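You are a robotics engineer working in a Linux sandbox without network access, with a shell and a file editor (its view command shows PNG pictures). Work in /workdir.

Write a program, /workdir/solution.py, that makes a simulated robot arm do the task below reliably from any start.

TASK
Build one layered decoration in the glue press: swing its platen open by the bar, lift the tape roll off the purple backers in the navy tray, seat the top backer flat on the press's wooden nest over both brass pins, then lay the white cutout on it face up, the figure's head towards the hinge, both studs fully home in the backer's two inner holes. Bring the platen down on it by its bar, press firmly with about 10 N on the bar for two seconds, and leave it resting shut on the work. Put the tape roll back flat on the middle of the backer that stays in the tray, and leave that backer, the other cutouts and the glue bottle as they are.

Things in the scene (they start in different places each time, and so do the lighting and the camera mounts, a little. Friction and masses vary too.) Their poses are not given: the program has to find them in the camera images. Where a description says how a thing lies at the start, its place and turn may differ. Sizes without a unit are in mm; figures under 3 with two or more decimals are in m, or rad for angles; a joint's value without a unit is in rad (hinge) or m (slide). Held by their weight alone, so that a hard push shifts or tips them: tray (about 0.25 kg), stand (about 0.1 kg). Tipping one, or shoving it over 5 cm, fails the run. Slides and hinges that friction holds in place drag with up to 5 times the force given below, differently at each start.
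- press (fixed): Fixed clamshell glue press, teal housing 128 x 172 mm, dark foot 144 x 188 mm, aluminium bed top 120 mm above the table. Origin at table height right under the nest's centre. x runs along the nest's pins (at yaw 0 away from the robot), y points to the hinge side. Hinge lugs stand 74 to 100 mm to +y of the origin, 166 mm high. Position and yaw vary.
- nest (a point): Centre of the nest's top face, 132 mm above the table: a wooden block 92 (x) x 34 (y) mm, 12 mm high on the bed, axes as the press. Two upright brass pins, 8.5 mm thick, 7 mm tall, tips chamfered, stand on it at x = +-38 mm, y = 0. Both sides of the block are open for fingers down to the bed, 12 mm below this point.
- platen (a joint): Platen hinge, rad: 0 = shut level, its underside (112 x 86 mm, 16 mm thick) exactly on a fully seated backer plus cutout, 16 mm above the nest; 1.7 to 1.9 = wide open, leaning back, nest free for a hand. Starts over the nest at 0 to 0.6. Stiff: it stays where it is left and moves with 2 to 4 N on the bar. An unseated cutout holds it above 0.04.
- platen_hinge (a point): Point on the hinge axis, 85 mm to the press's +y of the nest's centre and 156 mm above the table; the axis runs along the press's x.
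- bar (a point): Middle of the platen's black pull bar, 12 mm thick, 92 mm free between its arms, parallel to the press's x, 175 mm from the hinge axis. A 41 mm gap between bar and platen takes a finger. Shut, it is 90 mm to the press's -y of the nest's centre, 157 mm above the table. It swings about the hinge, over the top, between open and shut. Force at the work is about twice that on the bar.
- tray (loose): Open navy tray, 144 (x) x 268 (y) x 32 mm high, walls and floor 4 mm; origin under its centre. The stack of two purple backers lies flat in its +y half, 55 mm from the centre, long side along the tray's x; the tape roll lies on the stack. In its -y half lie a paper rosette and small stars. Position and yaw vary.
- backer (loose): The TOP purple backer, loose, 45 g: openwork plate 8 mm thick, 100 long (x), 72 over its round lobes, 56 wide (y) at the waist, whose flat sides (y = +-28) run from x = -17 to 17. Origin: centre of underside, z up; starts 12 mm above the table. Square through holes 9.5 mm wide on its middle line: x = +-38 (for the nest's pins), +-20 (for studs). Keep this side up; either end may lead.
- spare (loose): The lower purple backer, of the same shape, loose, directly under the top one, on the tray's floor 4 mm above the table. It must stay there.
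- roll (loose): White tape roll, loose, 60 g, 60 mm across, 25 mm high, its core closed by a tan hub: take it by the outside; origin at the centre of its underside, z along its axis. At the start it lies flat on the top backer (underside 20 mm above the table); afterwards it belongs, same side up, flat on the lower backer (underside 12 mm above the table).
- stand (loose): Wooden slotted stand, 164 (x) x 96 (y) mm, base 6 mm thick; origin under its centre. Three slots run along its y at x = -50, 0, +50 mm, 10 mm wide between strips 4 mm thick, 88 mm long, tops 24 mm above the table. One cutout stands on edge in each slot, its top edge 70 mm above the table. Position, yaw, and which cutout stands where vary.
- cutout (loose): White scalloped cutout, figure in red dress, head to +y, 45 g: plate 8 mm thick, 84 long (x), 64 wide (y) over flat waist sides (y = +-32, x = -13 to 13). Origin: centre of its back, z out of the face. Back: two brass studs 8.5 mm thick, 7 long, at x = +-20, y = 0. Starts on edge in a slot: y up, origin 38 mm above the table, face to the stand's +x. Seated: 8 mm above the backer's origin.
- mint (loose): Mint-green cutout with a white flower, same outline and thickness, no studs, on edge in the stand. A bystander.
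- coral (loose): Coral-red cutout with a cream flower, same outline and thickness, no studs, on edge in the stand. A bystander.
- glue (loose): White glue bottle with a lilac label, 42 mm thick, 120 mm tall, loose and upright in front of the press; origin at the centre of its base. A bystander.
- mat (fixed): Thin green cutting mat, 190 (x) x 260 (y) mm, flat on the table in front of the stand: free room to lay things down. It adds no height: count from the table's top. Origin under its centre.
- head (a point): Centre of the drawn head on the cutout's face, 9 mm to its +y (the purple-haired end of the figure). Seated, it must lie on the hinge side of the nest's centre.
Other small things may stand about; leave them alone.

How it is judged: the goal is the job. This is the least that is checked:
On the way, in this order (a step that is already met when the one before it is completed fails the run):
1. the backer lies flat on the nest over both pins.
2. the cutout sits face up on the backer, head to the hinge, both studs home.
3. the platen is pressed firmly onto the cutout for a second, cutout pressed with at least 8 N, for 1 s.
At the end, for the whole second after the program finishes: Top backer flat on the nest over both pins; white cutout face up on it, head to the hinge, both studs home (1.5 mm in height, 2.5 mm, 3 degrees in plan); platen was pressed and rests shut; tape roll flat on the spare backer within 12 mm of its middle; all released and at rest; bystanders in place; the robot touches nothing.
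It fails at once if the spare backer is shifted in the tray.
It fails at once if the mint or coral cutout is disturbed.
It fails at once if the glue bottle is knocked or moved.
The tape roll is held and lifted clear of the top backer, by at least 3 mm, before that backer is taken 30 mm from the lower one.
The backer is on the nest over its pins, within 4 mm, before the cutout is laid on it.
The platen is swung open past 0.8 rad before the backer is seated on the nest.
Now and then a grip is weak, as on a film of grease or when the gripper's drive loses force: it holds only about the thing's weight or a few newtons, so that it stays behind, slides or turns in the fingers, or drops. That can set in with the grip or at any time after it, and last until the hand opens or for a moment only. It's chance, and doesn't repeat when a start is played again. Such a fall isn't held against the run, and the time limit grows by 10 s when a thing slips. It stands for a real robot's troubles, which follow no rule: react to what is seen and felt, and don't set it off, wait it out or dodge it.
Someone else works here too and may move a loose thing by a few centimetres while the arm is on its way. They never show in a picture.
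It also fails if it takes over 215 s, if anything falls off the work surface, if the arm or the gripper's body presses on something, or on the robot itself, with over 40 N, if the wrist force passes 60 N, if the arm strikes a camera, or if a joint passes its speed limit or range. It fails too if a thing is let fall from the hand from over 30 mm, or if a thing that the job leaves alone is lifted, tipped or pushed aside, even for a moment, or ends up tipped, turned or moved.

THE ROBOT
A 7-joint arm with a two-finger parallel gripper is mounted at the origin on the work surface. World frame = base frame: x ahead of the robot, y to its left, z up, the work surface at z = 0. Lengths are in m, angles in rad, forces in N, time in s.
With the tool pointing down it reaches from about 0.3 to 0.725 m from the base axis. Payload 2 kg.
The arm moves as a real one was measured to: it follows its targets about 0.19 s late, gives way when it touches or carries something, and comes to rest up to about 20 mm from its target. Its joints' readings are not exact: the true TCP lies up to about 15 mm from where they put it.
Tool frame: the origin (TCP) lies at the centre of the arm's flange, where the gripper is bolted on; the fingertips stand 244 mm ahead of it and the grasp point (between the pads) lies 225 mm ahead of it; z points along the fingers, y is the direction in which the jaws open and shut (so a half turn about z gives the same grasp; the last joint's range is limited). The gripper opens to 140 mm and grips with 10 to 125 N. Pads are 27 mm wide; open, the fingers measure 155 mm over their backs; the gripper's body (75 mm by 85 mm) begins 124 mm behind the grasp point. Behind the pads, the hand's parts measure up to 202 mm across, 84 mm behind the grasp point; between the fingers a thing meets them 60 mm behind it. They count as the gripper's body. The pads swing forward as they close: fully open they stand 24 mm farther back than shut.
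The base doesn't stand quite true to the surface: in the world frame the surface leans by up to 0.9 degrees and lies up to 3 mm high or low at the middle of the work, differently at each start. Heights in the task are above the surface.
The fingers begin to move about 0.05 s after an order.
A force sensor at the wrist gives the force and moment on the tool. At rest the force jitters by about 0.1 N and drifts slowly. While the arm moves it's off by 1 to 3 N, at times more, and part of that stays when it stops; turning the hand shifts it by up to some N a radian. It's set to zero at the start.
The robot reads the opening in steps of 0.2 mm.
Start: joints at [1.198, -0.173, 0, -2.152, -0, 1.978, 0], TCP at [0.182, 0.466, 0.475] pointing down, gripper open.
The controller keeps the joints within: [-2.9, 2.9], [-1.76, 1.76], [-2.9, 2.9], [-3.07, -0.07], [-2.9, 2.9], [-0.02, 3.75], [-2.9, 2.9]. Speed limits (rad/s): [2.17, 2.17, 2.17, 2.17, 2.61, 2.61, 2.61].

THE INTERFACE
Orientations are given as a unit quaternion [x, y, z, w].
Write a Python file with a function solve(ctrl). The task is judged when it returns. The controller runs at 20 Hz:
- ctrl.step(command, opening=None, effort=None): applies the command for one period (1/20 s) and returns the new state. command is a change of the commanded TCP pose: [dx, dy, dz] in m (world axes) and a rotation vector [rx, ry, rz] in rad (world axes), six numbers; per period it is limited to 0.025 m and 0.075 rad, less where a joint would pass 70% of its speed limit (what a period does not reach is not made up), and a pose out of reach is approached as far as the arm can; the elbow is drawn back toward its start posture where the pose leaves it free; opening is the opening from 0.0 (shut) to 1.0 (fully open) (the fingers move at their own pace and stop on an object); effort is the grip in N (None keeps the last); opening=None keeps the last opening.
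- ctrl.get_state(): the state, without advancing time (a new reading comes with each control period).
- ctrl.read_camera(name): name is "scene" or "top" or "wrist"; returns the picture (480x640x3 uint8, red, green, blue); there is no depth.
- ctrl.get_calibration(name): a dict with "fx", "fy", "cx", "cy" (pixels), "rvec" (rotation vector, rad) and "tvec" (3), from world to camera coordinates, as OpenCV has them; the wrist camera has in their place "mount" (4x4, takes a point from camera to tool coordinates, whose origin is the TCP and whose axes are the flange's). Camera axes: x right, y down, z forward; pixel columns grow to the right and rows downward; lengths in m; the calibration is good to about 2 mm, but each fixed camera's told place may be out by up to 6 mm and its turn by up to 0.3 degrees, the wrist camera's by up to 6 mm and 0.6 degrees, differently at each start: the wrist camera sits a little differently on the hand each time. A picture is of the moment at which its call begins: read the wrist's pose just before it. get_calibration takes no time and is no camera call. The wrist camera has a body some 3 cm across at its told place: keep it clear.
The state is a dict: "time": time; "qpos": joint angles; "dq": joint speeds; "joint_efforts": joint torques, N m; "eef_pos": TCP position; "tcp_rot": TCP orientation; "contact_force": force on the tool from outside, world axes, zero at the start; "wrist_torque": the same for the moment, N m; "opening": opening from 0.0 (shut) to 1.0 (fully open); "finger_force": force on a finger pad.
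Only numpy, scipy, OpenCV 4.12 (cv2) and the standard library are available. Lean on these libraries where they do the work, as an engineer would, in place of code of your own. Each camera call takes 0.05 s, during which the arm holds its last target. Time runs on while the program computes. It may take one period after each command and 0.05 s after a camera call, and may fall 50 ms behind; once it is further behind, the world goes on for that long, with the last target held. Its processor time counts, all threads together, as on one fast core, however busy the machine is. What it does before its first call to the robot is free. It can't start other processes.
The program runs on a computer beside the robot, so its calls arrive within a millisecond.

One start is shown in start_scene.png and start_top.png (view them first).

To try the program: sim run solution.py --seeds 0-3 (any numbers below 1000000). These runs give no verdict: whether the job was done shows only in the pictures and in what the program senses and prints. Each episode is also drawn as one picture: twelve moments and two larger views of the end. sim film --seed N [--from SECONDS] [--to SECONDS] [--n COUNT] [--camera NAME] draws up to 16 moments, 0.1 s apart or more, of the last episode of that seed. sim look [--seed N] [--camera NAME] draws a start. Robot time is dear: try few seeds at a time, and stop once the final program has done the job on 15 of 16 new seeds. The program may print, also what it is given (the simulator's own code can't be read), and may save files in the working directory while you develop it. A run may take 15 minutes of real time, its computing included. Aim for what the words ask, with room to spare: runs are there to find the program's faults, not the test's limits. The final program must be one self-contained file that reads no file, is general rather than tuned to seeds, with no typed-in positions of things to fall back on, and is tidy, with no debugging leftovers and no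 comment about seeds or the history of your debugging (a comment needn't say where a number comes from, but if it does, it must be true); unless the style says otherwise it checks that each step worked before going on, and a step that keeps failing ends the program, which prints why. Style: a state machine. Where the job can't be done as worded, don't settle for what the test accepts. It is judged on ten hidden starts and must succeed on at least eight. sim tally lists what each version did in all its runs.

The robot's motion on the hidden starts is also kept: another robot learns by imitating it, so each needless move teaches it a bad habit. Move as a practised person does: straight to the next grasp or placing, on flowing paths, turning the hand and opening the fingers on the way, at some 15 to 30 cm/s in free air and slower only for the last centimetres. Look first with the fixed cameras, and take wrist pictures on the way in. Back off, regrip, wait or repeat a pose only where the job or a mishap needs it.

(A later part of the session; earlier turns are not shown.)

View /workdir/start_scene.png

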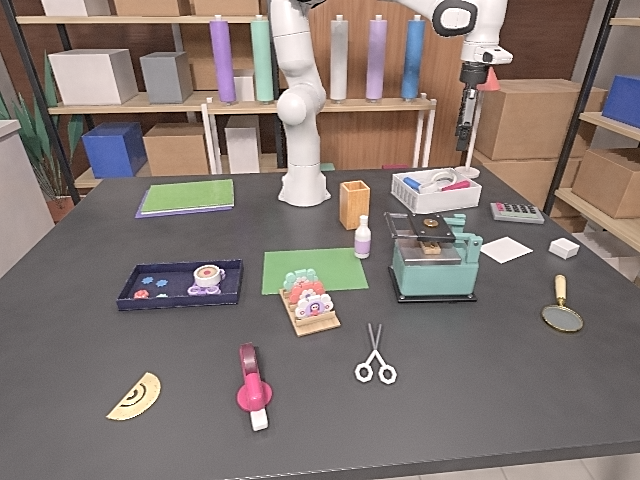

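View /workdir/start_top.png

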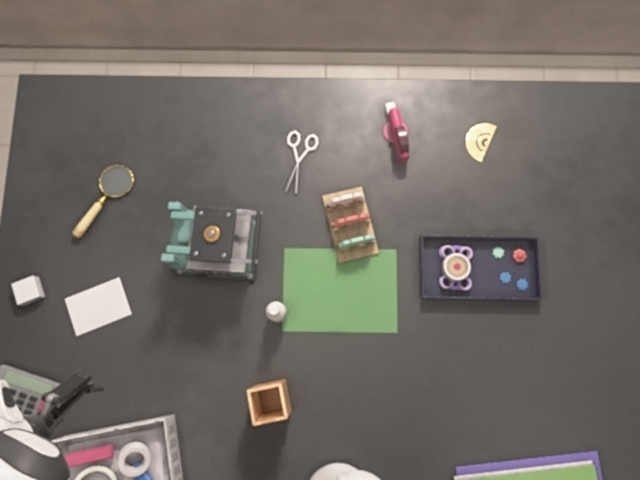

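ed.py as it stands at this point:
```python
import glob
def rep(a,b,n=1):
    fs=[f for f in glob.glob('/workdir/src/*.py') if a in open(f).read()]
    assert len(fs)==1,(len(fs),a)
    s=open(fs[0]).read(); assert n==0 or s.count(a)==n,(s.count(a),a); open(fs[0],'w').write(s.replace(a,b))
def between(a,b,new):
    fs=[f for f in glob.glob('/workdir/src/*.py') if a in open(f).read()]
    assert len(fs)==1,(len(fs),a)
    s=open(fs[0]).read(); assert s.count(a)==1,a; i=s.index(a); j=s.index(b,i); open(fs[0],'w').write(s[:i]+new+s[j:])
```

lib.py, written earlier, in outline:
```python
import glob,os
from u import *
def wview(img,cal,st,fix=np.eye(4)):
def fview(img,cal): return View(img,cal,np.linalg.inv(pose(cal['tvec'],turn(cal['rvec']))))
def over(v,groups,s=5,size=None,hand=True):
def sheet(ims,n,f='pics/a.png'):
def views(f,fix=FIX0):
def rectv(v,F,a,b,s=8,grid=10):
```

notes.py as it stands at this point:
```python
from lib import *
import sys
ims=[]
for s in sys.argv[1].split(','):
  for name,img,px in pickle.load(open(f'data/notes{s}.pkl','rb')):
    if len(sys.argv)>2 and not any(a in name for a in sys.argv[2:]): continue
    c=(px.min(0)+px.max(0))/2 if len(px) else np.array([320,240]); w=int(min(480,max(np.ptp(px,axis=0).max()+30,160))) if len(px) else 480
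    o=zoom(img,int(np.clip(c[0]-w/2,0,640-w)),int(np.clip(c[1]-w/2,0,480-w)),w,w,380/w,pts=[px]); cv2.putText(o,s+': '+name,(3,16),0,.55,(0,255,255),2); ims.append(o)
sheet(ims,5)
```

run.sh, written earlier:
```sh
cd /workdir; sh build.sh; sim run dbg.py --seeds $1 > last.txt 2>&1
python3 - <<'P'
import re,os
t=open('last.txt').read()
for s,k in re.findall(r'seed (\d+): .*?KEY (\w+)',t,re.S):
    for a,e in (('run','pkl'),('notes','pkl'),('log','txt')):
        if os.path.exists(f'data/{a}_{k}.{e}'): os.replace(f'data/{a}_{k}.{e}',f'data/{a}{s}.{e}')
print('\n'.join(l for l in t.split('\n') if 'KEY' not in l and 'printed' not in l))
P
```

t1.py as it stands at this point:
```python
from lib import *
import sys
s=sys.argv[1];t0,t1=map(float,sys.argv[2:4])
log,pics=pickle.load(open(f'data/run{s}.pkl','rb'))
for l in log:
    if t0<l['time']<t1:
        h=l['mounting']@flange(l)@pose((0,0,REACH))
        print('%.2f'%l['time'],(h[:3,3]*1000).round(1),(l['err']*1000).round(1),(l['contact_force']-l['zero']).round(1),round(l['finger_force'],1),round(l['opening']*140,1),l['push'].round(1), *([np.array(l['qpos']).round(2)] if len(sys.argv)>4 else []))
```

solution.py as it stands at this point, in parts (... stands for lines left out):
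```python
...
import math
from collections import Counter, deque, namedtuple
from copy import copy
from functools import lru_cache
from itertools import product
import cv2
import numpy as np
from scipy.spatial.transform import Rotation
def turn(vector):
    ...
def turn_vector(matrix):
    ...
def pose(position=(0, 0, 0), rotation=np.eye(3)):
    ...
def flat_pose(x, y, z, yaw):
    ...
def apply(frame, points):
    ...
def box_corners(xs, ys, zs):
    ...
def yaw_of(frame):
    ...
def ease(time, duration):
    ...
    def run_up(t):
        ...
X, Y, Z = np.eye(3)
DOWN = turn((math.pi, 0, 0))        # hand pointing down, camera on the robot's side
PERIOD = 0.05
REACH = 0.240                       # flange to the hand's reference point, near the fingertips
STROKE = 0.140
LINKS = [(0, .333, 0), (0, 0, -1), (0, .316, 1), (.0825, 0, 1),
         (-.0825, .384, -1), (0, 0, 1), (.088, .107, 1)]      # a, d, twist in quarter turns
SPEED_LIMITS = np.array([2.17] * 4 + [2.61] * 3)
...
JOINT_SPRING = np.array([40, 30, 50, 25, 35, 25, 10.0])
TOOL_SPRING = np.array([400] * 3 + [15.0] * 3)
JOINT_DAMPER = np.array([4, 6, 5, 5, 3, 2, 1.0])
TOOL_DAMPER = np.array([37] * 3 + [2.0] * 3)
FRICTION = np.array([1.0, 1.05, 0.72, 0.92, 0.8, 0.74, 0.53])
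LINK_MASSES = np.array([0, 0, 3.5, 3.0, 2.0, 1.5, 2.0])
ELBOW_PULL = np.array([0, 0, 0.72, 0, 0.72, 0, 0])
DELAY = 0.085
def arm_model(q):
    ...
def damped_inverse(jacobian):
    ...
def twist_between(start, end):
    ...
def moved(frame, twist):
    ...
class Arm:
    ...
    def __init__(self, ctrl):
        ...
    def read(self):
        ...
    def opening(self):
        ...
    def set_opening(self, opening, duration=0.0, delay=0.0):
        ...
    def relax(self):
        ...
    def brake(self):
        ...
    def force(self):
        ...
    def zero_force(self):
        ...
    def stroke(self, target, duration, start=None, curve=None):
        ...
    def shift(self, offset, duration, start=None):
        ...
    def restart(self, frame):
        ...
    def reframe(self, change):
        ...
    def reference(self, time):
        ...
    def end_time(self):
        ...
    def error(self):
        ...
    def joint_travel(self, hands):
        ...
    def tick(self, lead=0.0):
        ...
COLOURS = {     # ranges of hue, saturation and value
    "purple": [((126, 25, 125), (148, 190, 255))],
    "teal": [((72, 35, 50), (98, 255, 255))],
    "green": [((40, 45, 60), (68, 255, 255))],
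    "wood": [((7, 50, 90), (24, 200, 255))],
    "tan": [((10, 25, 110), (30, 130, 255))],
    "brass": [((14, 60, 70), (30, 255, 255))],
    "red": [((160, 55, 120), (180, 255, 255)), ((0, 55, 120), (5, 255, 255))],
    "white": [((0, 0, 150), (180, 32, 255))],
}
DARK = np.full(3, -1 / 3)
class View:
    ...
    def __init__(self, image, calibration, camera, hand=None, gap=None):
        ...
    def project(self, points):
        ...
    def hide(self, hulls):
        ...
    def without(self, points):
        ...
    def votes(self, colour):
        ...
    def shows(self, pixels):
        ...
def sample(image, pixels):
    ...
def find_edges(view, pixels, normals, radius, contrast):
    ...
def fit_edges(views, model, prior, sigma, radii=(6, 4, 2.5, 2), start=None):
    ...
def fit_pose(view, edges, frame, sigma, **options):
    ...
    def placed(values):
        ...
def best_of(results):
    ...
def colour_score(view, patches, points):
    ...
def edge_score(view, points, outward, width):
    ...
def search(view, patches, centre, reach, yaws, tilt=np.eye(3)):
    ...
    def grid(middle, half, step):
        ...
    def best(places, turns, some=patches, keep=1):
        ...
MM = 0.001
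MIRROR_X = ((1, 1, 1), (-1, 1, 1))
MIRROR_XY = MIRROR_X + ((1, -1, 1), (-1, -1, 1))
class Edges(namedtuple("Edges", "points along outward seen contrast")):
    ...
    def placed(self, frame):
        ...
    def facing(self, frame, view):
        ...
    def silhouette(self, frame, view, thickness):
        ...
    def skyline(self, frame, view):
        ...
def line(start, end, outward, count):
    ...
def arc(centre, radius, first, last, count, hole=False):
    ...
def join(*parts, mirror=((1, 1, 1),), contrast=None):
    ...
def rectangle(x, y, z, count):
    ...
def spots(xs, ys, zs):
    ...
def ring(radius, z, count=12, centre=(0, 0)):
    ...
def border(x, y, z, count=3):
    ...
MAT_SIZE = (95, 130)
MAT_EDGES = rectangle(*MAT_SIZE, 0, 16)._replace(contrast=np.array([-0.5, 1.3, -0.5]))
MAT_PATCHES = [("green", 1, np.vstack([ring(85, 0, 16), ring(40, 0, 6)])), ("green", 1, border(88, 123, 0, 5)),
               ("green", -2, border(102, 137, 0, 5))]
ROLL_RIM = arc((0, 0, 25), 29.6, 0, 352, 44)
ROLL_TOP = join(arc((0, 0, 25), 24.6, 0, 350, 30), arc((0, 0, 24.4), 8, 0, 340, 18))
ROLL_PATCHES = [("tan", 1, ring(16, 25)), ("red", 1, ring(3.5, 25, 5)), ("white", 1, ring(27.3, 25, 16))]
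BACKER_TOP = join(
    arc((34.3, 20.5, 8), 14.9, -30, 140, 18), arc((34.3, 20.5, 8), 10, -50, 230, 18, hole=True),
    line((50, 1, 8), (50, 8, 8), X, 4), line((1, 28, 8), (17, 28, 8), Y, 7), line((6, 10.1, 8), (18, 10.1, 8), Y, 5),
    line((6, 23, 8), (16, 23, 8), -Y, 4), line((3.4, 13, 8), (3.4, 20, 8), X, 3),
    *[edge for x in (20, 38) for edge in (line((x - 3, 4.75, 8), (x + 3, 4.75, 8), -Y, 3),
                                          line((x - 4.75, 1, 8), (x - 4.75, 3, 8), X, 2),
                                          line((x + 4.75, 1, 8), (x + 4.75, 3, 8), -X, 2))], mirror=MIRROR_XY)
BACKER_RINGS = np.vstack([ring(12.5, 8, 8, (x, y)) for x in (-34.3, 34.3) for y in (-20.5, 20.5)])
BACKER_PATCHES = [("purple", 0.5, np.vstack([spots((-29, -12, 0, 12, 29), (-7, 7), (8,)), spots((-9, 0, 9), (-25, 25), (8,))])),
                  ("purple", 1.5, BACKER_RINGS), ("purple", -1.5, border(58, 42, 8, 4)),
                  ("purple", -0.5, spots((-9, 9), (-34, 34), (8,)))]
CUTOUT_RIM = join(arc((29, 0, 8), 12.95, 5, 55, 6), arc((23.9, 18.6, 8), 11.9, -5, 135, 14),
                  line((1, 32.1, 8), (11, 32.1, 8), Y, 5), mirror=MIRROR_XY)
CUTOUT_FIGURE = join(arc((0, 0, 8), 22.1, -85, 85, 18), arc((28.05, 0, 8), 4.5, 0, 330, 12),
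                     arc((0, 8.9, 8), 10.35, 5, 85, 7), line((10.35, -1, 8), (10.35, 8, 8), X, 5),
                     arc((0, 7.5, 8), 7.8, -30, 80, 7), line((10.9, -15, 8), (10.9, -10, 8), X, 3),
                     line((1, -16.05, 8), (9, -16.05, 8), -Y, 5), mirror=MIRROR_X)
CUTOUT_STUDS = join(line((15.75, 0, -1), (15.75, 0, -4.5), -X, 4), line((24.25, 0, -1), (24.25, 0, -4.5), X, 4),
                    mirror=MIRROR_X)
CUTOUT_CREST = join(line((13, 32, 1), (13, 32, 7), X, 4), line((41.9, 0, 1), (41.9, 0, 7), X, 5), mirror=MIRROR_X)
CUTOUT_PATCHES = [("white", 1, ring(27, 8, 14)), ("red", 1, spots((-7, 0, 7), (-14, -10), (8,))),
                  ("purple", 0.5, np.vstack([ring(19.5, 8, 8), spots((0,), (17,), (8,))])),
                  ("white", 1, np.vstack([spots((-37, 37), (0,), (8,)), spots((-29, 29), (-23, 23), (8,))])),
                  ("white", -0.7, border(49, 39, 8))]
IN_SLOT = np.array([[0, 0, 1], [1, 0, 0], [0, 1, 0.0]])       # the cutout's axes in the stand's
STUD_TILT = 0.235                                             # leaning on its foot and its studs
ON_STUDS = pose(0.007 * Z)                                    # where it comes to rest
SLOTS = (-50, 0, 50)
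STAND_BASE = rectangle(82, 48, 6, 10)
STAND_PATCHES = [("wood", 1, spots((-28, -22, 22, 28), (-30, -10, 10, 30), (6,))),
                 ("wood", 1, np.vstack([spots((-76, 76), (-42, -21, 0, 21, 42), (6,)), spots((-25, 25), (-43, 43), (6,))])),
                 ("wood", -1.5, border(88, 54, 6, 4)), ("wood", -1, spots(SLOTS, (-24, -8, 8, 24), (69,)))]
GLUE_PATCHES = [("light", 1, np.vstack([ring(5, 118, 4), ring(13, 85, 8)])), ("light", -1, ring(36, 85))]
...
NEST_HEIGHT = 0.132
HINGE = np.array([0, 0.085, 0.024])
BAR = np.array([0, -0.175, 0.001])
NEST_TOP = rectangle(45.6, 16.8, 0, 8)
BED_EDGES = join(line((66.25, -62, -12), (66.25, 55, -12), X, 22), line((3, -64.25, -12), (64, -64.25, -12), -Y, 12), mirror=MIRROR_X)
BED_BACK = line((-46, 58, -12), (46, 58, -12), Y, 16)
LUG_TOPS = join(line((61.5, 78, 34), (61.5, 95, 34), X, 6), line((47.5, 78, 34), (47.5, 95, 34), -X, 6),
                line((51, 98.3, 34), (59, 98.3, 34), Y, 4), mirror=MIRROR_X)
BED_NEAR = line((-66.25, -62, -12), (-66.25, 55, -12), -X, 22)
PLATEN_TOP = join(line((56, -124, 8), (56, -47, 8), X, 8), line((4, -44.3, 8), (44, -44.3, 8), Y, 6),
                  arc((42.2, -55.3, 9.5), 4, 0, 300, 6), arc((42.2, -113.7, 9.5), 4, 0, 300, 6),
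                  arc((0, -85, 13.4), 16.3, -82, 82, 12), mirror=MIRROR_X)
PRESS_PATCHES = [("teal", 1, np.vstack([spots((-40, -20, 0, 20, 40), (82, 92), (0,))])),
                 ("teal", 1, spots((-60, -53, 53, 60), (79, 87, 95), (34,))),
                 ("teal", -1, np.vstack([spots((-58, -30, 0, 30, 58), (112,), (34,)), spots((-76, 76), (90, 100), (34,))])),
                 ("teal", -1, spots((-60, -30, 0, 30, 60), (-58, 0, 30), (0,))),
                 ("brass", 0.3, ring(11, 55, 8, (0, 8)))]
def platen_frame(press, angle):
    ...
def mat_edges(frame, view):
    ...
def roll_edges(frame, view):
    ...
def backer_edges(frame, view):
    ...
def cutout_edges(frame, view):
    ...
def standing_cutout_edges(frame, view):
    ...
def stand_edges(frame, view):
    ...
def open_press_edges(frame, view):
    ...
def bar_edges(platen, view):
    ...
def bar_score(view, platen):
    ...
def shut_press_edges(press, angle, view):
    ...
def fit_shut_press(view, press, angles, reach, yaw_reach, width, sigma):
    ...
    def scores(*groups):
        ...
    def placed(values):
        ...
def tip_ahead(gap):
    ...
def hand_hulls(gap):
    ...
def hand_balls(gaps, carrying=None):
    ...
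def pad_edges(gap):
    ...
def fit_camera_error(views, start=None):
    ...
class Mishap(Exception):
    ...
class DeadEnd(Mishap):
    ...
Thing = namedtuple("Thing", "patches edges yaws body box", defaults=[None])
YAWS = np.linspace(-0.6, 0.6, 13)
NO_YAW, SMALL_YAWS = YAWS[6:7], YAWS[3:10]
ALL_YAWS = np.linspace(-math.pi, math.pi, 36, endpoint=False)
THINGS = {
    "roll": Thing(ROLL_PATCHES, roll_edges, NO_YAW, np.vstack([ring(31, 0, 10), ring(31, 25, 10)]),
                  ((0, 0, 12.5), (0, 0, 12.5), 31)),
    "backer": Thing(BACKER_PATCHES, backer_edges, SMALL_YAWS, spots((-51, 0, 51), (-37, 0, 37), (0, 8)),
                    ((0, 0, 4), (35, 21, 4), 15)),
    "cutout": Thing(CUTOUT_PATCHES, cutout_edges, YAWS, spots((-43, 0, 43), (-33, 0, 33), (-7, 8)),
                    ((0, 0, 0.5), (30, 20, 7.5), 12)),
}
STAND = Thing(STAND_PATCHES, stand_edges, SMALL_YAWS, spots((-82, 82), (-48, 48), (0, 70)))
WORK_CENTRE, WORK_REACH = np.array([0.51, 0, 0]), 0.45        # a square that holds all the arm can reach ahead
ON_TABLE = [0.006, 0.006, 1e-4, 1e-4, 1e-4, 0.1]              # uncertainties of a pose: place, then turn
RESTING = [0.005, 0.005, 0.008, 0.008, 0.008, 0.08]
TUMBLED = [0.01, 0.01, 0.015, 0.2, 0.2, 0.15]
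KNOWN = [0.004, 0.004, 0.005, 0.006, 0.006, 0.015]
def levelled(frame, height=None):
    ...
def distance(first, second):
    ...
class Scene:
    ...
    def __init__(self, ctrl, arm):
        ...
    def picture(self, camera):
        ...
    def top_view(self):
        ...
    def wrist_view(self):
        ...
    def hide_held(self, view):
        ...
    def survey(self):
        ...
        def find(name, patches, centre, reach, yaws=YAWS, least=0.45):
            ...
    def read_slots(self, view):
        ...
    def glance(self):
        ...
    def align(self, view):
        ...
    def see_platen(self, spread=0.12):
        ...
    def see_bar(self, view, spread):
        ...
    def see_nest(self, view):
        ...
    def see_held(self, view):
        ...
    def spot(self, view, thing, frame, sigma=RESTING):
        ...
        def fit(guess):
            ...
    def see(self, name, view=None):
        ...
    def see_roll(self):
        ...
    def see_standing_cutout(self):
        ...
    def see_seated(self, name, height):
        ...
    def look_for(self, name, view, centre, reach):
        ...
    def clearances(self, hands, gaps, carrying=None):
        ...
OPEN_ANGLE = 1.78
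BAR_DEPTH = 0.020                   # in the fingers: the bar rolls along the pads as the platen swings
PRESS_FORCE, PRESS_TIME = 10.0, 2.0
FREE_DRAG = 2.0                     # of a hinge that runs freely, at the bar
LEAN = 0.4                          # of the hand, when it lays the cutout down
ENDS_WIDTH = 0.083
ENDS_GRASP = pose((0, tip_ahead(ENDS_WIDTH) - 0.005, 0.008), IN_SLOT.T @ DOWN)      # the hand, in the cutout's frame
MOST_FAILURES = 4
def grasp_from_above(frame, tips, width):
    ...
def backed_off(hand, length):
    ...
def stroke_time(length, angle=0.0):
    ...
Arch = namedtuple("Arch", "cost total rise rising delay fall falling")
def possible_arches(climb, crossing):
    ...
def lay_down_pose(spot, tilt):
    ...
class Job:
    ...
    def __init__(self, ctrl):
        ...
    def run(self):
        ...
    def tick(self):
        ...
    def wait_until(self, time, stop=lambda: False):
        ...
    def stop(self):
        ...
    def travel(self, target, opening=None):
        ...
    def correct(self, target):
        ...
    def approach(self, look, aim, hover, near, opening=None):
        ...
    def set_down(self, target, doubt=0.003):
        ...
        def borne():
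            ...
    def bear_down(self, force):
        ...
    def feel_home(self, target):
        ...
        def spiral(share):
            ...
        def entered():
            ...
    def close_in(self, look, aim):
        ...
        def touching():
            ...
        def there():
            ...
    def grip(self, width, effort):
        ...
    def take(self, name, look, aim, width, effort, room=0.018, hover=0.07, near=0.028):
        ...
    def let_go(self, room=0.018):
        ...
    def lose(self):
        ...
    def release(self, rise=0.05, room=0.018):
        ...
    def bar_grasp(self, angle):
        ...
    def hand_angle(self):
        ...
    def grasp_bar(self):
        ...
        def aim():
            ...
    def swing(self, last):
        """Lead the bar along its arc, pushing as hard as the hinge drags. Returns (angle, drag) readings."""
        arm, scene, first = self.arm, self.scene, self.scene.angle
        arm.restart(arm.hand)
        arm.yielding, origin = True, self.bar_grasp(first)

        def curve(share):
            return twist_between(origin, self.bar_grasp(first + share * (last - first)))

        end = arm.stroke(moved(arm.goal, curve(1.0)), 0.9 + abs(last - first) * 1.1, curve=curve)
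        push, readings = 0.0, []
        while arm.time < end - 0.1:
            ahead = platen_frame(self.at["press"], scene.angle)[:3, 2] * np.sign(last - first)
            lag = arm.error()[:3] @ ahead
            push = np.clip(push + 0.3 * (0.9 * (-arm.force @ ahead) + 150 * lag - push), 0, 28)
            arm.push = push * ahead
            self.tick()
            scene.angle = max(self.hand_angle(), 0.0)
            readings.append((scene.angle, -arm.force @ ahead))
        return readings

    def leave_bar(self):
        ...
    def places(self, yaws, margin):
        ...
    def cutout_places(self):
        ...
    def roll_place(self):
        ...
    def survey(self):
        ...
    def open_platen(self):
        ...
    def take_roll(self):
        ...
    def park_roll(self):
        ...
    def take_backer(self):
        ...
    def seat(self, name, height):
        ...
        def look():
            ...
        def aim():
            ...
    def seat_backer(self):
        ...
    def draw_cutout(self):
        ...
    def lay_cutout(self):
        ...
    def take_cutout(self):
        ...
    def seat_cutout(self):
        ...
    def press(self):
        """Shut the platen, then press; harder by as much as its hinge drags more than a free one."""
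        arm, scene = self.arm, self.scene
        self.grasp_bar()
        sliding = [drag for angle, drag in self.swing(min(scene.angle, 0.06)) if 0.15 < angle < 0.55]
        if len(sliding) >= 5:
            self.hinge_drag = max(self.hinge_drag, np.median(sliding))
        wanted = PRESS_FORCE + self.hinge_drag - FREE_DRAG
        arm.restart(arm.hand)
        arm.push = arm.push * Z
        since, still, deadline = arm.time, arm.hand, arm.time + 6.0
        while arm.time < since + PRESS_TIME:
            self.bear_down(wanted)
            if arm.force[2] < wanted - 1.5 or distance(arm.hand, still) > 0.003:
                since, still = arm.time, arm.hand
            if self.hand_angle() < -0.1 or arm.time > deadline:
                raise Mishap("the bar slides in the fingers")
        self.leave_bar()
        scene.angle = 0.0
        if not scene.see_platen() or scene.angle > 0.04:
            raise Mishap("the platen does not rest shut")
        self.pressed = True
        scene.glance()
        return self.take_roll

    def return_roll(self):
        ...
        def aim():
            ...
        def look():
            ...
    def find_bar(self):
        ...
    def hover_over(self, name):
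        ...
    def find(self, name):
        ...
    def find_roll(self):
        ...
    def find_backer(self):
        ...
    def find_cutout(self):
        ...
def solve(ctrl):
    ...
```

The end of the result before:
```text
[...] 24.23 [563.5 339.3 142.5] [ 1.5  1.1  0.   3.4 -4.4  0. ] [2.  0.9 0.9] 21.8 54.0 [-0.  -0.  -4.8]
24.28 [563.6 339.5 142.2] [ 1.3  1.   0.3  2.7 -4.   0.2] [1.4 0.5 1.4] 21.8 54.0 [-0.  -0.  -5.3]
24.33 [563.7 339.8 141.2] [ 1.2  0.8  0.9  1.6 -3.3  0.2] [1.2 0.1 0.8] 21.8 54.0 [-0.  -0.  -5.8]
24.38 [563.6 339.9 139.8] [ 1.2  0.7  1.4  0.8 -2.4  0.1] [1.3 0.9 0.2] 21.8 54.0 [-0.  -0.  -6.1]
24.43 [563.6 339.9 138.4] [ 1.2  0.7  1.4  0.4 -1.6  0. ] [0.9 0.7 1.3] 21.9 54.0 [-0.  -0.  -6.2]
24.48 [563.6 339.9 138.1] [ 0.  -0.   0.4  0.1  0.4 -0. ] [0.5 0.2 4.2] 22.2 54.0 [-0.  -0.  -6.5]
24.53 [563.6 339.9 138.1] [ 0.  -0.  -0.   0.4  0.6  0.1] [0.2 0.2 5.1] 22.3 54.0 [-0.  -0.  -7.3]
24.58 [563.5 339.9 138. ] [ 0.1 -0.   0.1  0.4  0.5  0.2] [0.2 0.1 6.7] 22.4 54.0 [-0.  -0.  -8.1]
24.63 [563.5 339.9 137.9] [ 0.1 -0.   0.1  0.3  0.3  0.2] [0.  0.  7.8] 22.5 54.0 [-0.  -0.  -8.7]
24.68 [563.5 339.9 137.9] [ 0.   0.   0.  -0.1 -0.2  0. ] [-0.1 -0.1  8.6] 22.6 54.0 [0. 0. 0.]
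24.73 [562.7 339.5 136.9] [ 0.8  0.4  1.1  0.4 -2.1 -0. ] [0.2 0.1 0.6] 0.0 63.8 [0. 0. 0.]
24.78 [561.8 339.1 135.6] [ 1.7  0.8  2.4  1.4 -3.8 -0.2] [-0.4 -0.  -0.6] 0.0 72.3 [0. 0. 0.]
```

```bash
cd /workdir && python3 - <<'E'
from ed import *
rep('''        sliding = [drag for angle, drag in self.swing(min(scene.angle, 0.06)) if 0.15 < angle < 0.55]
        if len(sliding) >= 5:
            self.hinge_drag = max(self.hinge_drag, np.median(sliding))
''','''        self.swing(min(scene.angle, 0.06))
''')
rep('''            readings.append((scene.angle, -arm.force @ ahead))
        return readings
''','''            if 0.1 < abs(last - scene.angle) < 0.5:
                drags.append(-arm.force @ ahead)
        if len(drags) >= 8:
            self.hinge_drag = max(self.hinge_drag, np.median(drags))
            note("drag", np.median(drags))
''')
rep('push, readings = 0.0, []','push, drags = 0.0, []')
rep(' Returns (angle, drag) readings."""','"""')
E
cat > t6.py <<'E'
from lib import *
import sys
for s in sys.argv[1:]:
    log,_=pickle.load(open(f'data/run{s}.pkl','rb'));o=[];seg=[]
    for l in log+[dict(o=1)]:
        if l['o']==0: seg.append((l['time'],l['finger_force'],l['opening']*140))
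        elif seg:
            a=np.array(seg);seg=[];o.append('%s%.0f>%.0f'%('*' if a[3:,1].min()<.8*a[2,1] else '',a[2,1],a[3:,1].min()) if len(a)>4 else '-')
    print(s,o)
E
python3 t6.py 0 1 2 3 4 5 6 7 8 9 10 11 12 13; sh run.sh 14-21;  sim tally | tail -2; python3 t6.py 14 15 16 17 18 19 20 21
```

```text
0 ['41>39', '42>40', '26>26', '-', '26>26', '40>40', '-', '-', '11>11', '41>41', '41>39', '26>26', '-', '25>25']
1 ['41>40', '43>41', '16>15', '*19>4', '11>11', '*18>0', '18>18', '41>39', '15>15']
2 ['41>39', '15>15', '19>19', '11>11', '*18>8', '41>39', '42>42', '41>41', '15>15']
3 ['41>39', '26>26', '40>40', '-', '40>40', '11>11', '*40>6', '41>39', '43>43', '26>26']
4 ['41>39', '*26>8', '40>40', '*11>2', '-', '40>40', '40>39', '40>39', '26>25']
5 ['41>40', '43>39', '26>25', '40>40', '11>11', '41>41', '-']
6 ['41>39', '26>25', '40>40', '11>11', '*41>26', '41>39', '26>25']
7 ['40>40', '43>40', '16>15', '19>19', '11>11', '18>18', '41>39', '15>15']
8 ['41>39', '26>25', '40>40', '40>40', '11>11', '40>40', '40>39', '26>25']
9 ['41>39', '16>15', '19>19', '11>11', '18>18', '41>40', '43>43', '16>15']
10 ['41>39', '26>26', '41>40', '11>11', '41>41', '41>39', '26>25']
11 ['41>39', '25>25', '*40>0', '40>40', '11>11', '41>41', '40>39', '26>25']
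12 ['41>39', '26>25', '*40>26', '11>11', '40>40', '40>39', '26>25']
13 ['41>39', '26>25', '40>40', '10>10', '41>41', '41>39', '26>25']
seed 14: ran (59.88 s, 0.58 s of it while the program computed)
  peaks (forces smoothed over 0.04 s; joint_speed as a share of its limit): {'wrist_N': 15.96, 'joint_speed': 0.5}
    'take backer' failed at 16.8 s: the target is not where it should be.
    'return roll' failed at 55.2 s: the target is not where it should be.
    Done in 58.3 s.
seed 15: ran (48.07 s, 0.52 s of it while the program computed)
  peaks (forces smoothed over 0.04 s; joint_speed as a share of its limit): {'wrist_N': 10.75, 'joint_speed': 0.34}
    'seat backer' failed at 19.5 s: it slipped from the fingers.
    'seat backer' failed at 32.3 s: pins and holes do not meet.
    'seat backer' failed at 39.4 s: pins and holes do not meet.
    'seat backer' failed at 46.5 s: pins and holes do not meet.
    Giving up on 'seat backer' after 4 failure(s).
seed 16: ran (55.98 s, 0.23 s of it while the program computed)
  peaks (forces smoothed over 0.04 s; joint_speed as a share of its limit): {'wrist_N': 16.55, 'joint_speed': 0.49}
    Done in 54.4 s.
seed 17: ran (60.84 s, 0.44 s of it while the program computed)
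  peaks (forces smoothed over 0.04 s; joint_speed as a share of its limit): {'wrist_N': 16.13, 'joint_speed': 0.5}
    'seat backer' failed at 19.7 s: it slipped from the fingers.
    Done in 59.3 s.
seed 18: ran (58.7 s, 0.55 s of it while the program computed)
  peaks (forces smoothed over 0.04 s; joint_speed as a share of its limit): {'wrist_N': 15.15, 'joint_speed': 0.51}
    Done in 57.1 s.
seed 19: ran (13.54 s, 0.19 s of it while the program computed)
  peaks (forces smoothed over 0.04 s; joint_speed as a share of its limit): {'wrist_N': 3.56, 'joint_speed': 0.49}
    'open platen' failed at 2.7 s: the target is not where it should be.
    'open platen' failed at 4.9 s: the target is not where it should be.
    'open platen' failed at 7.0 s: the target is not where it should be.
    'find bar' failed at 8.4 s: the bar is not to be seen.
    'find bar' failed at 9.8 s: the bar is not to be seen.
    'open platen' failed at 12.1 s: the target is not where it should be.
    Giving up on 'open platen' after 4 failure(s).
seed 20: ran (57.18 s, 0.63 s of it while the program computed)
  peaks (forces smoothed over 0.04 s; joint_speed as a share of its limit): {'wrist_N': 15.75, 'joint_speed': 0.52}
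    Done in 55.7 s.
seed 21: ran (57.31 s, 0.61 s of it while the program computed)
  peaks (forces smoothed over 0.04 s; joint_speed as a share of its limit): {'wrist_N': 16.56, 'joint_speed': 0.5}
    Done in 55.8 s.
seed 14 drawn, picture: /workdir/pics/film_48_14.png
seed 15 drawn, picture: /workdir/pics/film_48_15.png
seed 16 drawn, picture: /workdir/pics/film_48_16.png
seed 17 drawn, picture: /workdir/pics/film_48_17.png
seed 18 drawn, picture: /workdir/pics/film_48_18.png
seed 19 drawn, picture: /workdir/pics/film_48_19.png
seed 20 drawn, picture: /workdir/pics/film_48_20.png
seed 21 drawn, picture: /workdir/pics/film_48_21.png
8 run

version 13, dbg.py: 8 runs, on seeds 14-21; peak wrist force 17 N, highest fall 2 mm, largest shift of a thing to be left alone 0 mm
The program as it stands hasn't run.
14 ['41>39', '16>15', '19>19', '10>10', '18>18', '40>39', '15>15']
15 ['41>39', '*15>3', '*19>0', '19>19']
16 ['41>39', '16>15', '19>19', '11>11', '18>18', '40>39', '15>15']
17 ['41>39', '16>15', '*19>0', '19>19', '11>11', '18>18', '40>39', '16>15']
18 ['41>39', '15>15', '19>19', '11>11', '18>18', '41>39', '16>15']
19 []
20 ['41>39', '15>15', '19>18', '11>11', '18>18', '40>39', '15>15']
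21 ['40>39', '15>15', '18>18', '11>11', '18>18', '41>39', '15>15']
```

```bash
cd /workdir && head -30 data/log19.txt | cut -c1-130; echo; awk '($1>14&&$1<19)||($1>53&&$1<57)' data/log14.txt | cut -c1-120; echo; awk '$1>17&&$1<35' data/log15.txt | grep -v ' fit '| cut -c1-120; python3 notes.py 19; cp pics/a.png pics/b.png; python3 notes.py 15 look_for held nest
```

View /workdir/pics/a.png

View /workdir/pics/film_48_19.png

```text
  0.00 STATE survey
  0.20 stand 0.721
  0.20 slot [ 69.    -14.929  13.214]
  0.20 mat 0.985
  0.26 roll 0.942
  0.26 backer 0.679
  0.26 press 0.780
  0.34 glue bottle 1.000
  0.34 survey [582.0 301.9 132.0 | 0.000 0.000 -0.221] 0.484 0.050 [375.2 211.7 0.0 | 0.000 0.000 0.000]
  0.34 STATE open_platen
  0.34 travel [2.1  2.11 0.07 2.11 0.   0.   0.45] 2.110
  2.09 align 0.376 [ 0.003  0.046  0.009 -0.    -0.001 -0.035]
  2.39 align 0.426 [ 0.002  0.029  0.007  0.001  0.001 -0.034]
  2.39 platen 0.374 [587.0 295.4 127.9 | -0.000 -0.001 -0.207] 0.534
  2.69 STATE find_bar
  3.69 platen 0.305 [588.6 301.5 133.5 | 0.000 -0.001 -0.223] 0.462
  3.79 bar 0.454 0.264
  3.79 STATE open_platen
  3.84 travel [0.79 0.8  0.   0.45 0.   0.1  0.8 ] 0.627
  4.29 platen 0.319 [585.9 293.5 142.2 | 0.001 0.002 -0.216] 0.139
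  4.59 platen 0.352 [585.9 293.0 132.8 | 0.000 0.003 -0.212] 0.192
  4.89 STATE find_bar
  5.89 platen 0.319 [589.2 306.8 130.7 | -0.000 -0.004 -0.215] 0.424
  5.99 bar 0.469 0.048
  5.99 STATE open_platen
  5.99 travel [0.79 0.8  0.   0.45 0.   0.1  0.8 ] 0.595
  6.39 platen 0.258 [586.1 293.5 131.7 | 0.000 0.000 -0.220] 0.000
  6.69 platen 0.363 [586.1 296.0 137.2 | 0.000 0.002 -0.224] 0.187
  6.99 STATE find_bar
  7.99 platen 0.280 [587.2 293.8 131.2 | -0.000 0.001 -0.223] 0.186

 14.86 down [ 1.1 -0.5 -3.2 -0.2 -3.1 -0.2] [ 0.5 -0.   2.8]
 15.56 fit 0.877 1.000
 15.56 spot 0.877 [369.9 -106.2 -3.3 | 0.000 -0.001 0.055]
 15.56 STATE take_backer
 15.56 travel [0.97 0.98 0.03 0.98 0.   0.   0.45] 0.979
 16.16 fit 0.811 -0.109
 16.16 fit 0.359 0.193
 16.16 spot 0.359 [485.6 -154.4 3.6 | 0.000 0.001 0.049]
 16.46 fit 0.938 0.141
 16.46 fit 0.442 0.618
 16.46 spot 0.541 [503.0 -158.8 10.8 | 0.001 -0.003 0.054]
 16.76 STATE find_backer
 16.76 travel [0.58 0.59 0.03 0.59 0.   0.   0.45] 0.587
 17.62 look_for 0.957 [503.2 -159.8 10.0 | 0.004 -0.019 0.052]
 17.62 STATE take_backer
 17.62 travel [0.59 0.6  0.   0.45 0.   0.04 0.6 ] 0.596
 17.82 fit 0.933 0.250
 17.82 fit 0.933 0.250
 17.82 spot 0.650 [503.0 -159.7 11.0 | 0.000 -0.001 0.052]
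 18.38 fit 0.933 0.245
 18.38 fit 0.933 0.245
 18.38 spot 0.645 [503.1 -158.5 10.7 | 0.001 -0.003 0.053]
 18.98 fit 0.896 0.261
 18.98 fit 0.896 0.261
 18.98 spot 0.661 [503.1 -157.4 10.3 | 0.001 -0.004 0.056]
 53.72 grip 59.100 15.315 [-0.4 -0.1  0.2] [-0.9  0.2  0.3  0.6  1.9 -0.1]
 53.72 STATE return_roll
 53.72 travel [1.27 1.27 0.1  0.83 0.2  0.   0.45] 1.073
 54.62 held 0.789 [-0.7 0.2 -7.4 | 0.002 0.001 -0.000]
 54.62 fit 0.484 0.165
 54.62 fit 0.241 0.125
 54.62 spot 0.484 [502.9 -154.3 2.1 | -0.000 -0.000 0.014]
 54.92 held 0.803 [-0.7 0.2 -7.2 | 0.002 0.001 -0.000]
 54.92 fit 0.904 0.156
 54.92 fit 0.222 0.242
 54.92 spot 0.556 [502.3 -160.4 3.2 | 0.000 -0.000 0.056]
 55.22 STATE return_roll
 55.22 travel [0.57 0.58 0.   0.58 0.   0.   0.45] 0.578
 55.42 held 0.831 [-0.8 0.2 -7.2 | 0.003 0.001 -0.000]
 55.42 fit 0.940 0.244
 55.42 fit 0.377 0.338
 55.42 spot 0.644 [502.6 -160.7 3.2 | -0.000 0.000 0.048]
 56.12 held 0.718 [-0.7 0.2 -7.0 | 0.003 0.000 -0.000]
 56.12 fit 0.917 0.238
 56.12 fit 0.377 0.336
 56.12 spot 0.638 [502.4 -160.0 2.7 | 0.000 -0.000 0.049]
 56.97 down [ 0.2 -0.2  0.2 -0.2 -0.6 -0.3] [-1.1  0.   2.7]

 17.49 spot 0.816 [523.0 -203.8 7.5 | -0.001 -0.001 0.050]
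 18.09 spot 0.794 [522.8 -202.8 7.3 | -0.001 -0.003 0.049]
 18.89 grip 54.700 18.786 [-0.4  0.2  1.5] [-0.5  0.2  0.1  0.8  1.4 -1.9]
 18.89 STATE seat_backer
 18.89 travel [2.47 2.47 0.17 1.08 0.2  0.   0.45] 2.269
 19.49 STATE find_backer
 19.49 travel [0.72 0.73 0.08 0.73 0.   0.   0.45] 0.584
 20.49 look_for 0.920 [523.9 -203.1 5.7 | -0.013 -0.042 0.045]
 20.49 STATE take_backer
 20.49 travel [0.59 0.6  0.   0.45 0.   0.04 0.6 ] 0.602
 20.74 spot 0.878 [523.5 -203.1 7.3 | -0.001 -0.002 0.045]
 21.29 spot 0.784 [523.0 -201.7 7.6 | -0.001 -0.002 0.048]
 21.89 spot 0.858 [522.6 -200.7 7.5 | -0.001 -0.004 0.048]
 22.69 grip 54.700 18.659 [-0.2  0.1  0.2] [-0.3  0.9  0.2  1.8  1.2 -1.1]
 22.69 STATE seat_backer
 22.69 travel [2.46 2.46 0.17 1.08 0.2  0.   0.45] 2.260
 24.79 held 0.700 [-0.0 0.0 -4.3 | 0.004 -0.015 -0.000]
 24.79 nest 0.558 [516.4 277.2 131.5 | -0.000 -0.001 -0.200]
 25.29 held 0.744 [-0.0 0.1 -4.6 | 0.005 -0.018 -0.006]
 25.29 nest 0.742 [516.0 274.8 125.8 | 0.000 0.000 -0.213]
 25.89 held 0.750 [0.1 0.0 -5.0 | 0.005 -0.021 -0.002]
 25.89 nest 0.661 [515.2 275.3 125.7 | -0.000 -0.001 -0.206]
 26.29 held 0.767 [0.3 0.1 -5.3 | 0.005 -0.025 -0.002]
 26.29 nest 0.694 [515.1 275.3 125.4 | -0.000 -0.001 -0.211]
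 27.14 down [-0.8  0.1  3.5  0.5  0.1  0.2] [-1.4 -0.7  4.3]
 32.29 STATE seat_backer
 32.29 travel [0.61 0.62 0.05 0.62 0.   0.   0.45] 0.558
 32.54 held 0.787 [0.4 -0.0 -5.8 | 0.007 -0.025 -0.003]
 32.54 nest 0.761 [515.2 275.6 129.1 | -0.001 -0.002 -0.203]
 33.04 held 0.730 [0.2 -0.0 -5.4 | 0.006 -0.027 -0.004]
 33.04 nest 0.744 [514.6 275.4 126.6 | 0.000 -0.001 -0.193]
 33.44 held 0.711 [0.5 -0.1 -5.6 | 0.007 -0.030 -0.001]
 33.44 nest 0.726 [515.1 275.5 125.5 | 0.000 -0.000 -0.208]
 34.24 down [-0.7 -0.2  3.6 -2.   0.2  2. ] [-1.7 -0.3  3.2]
```

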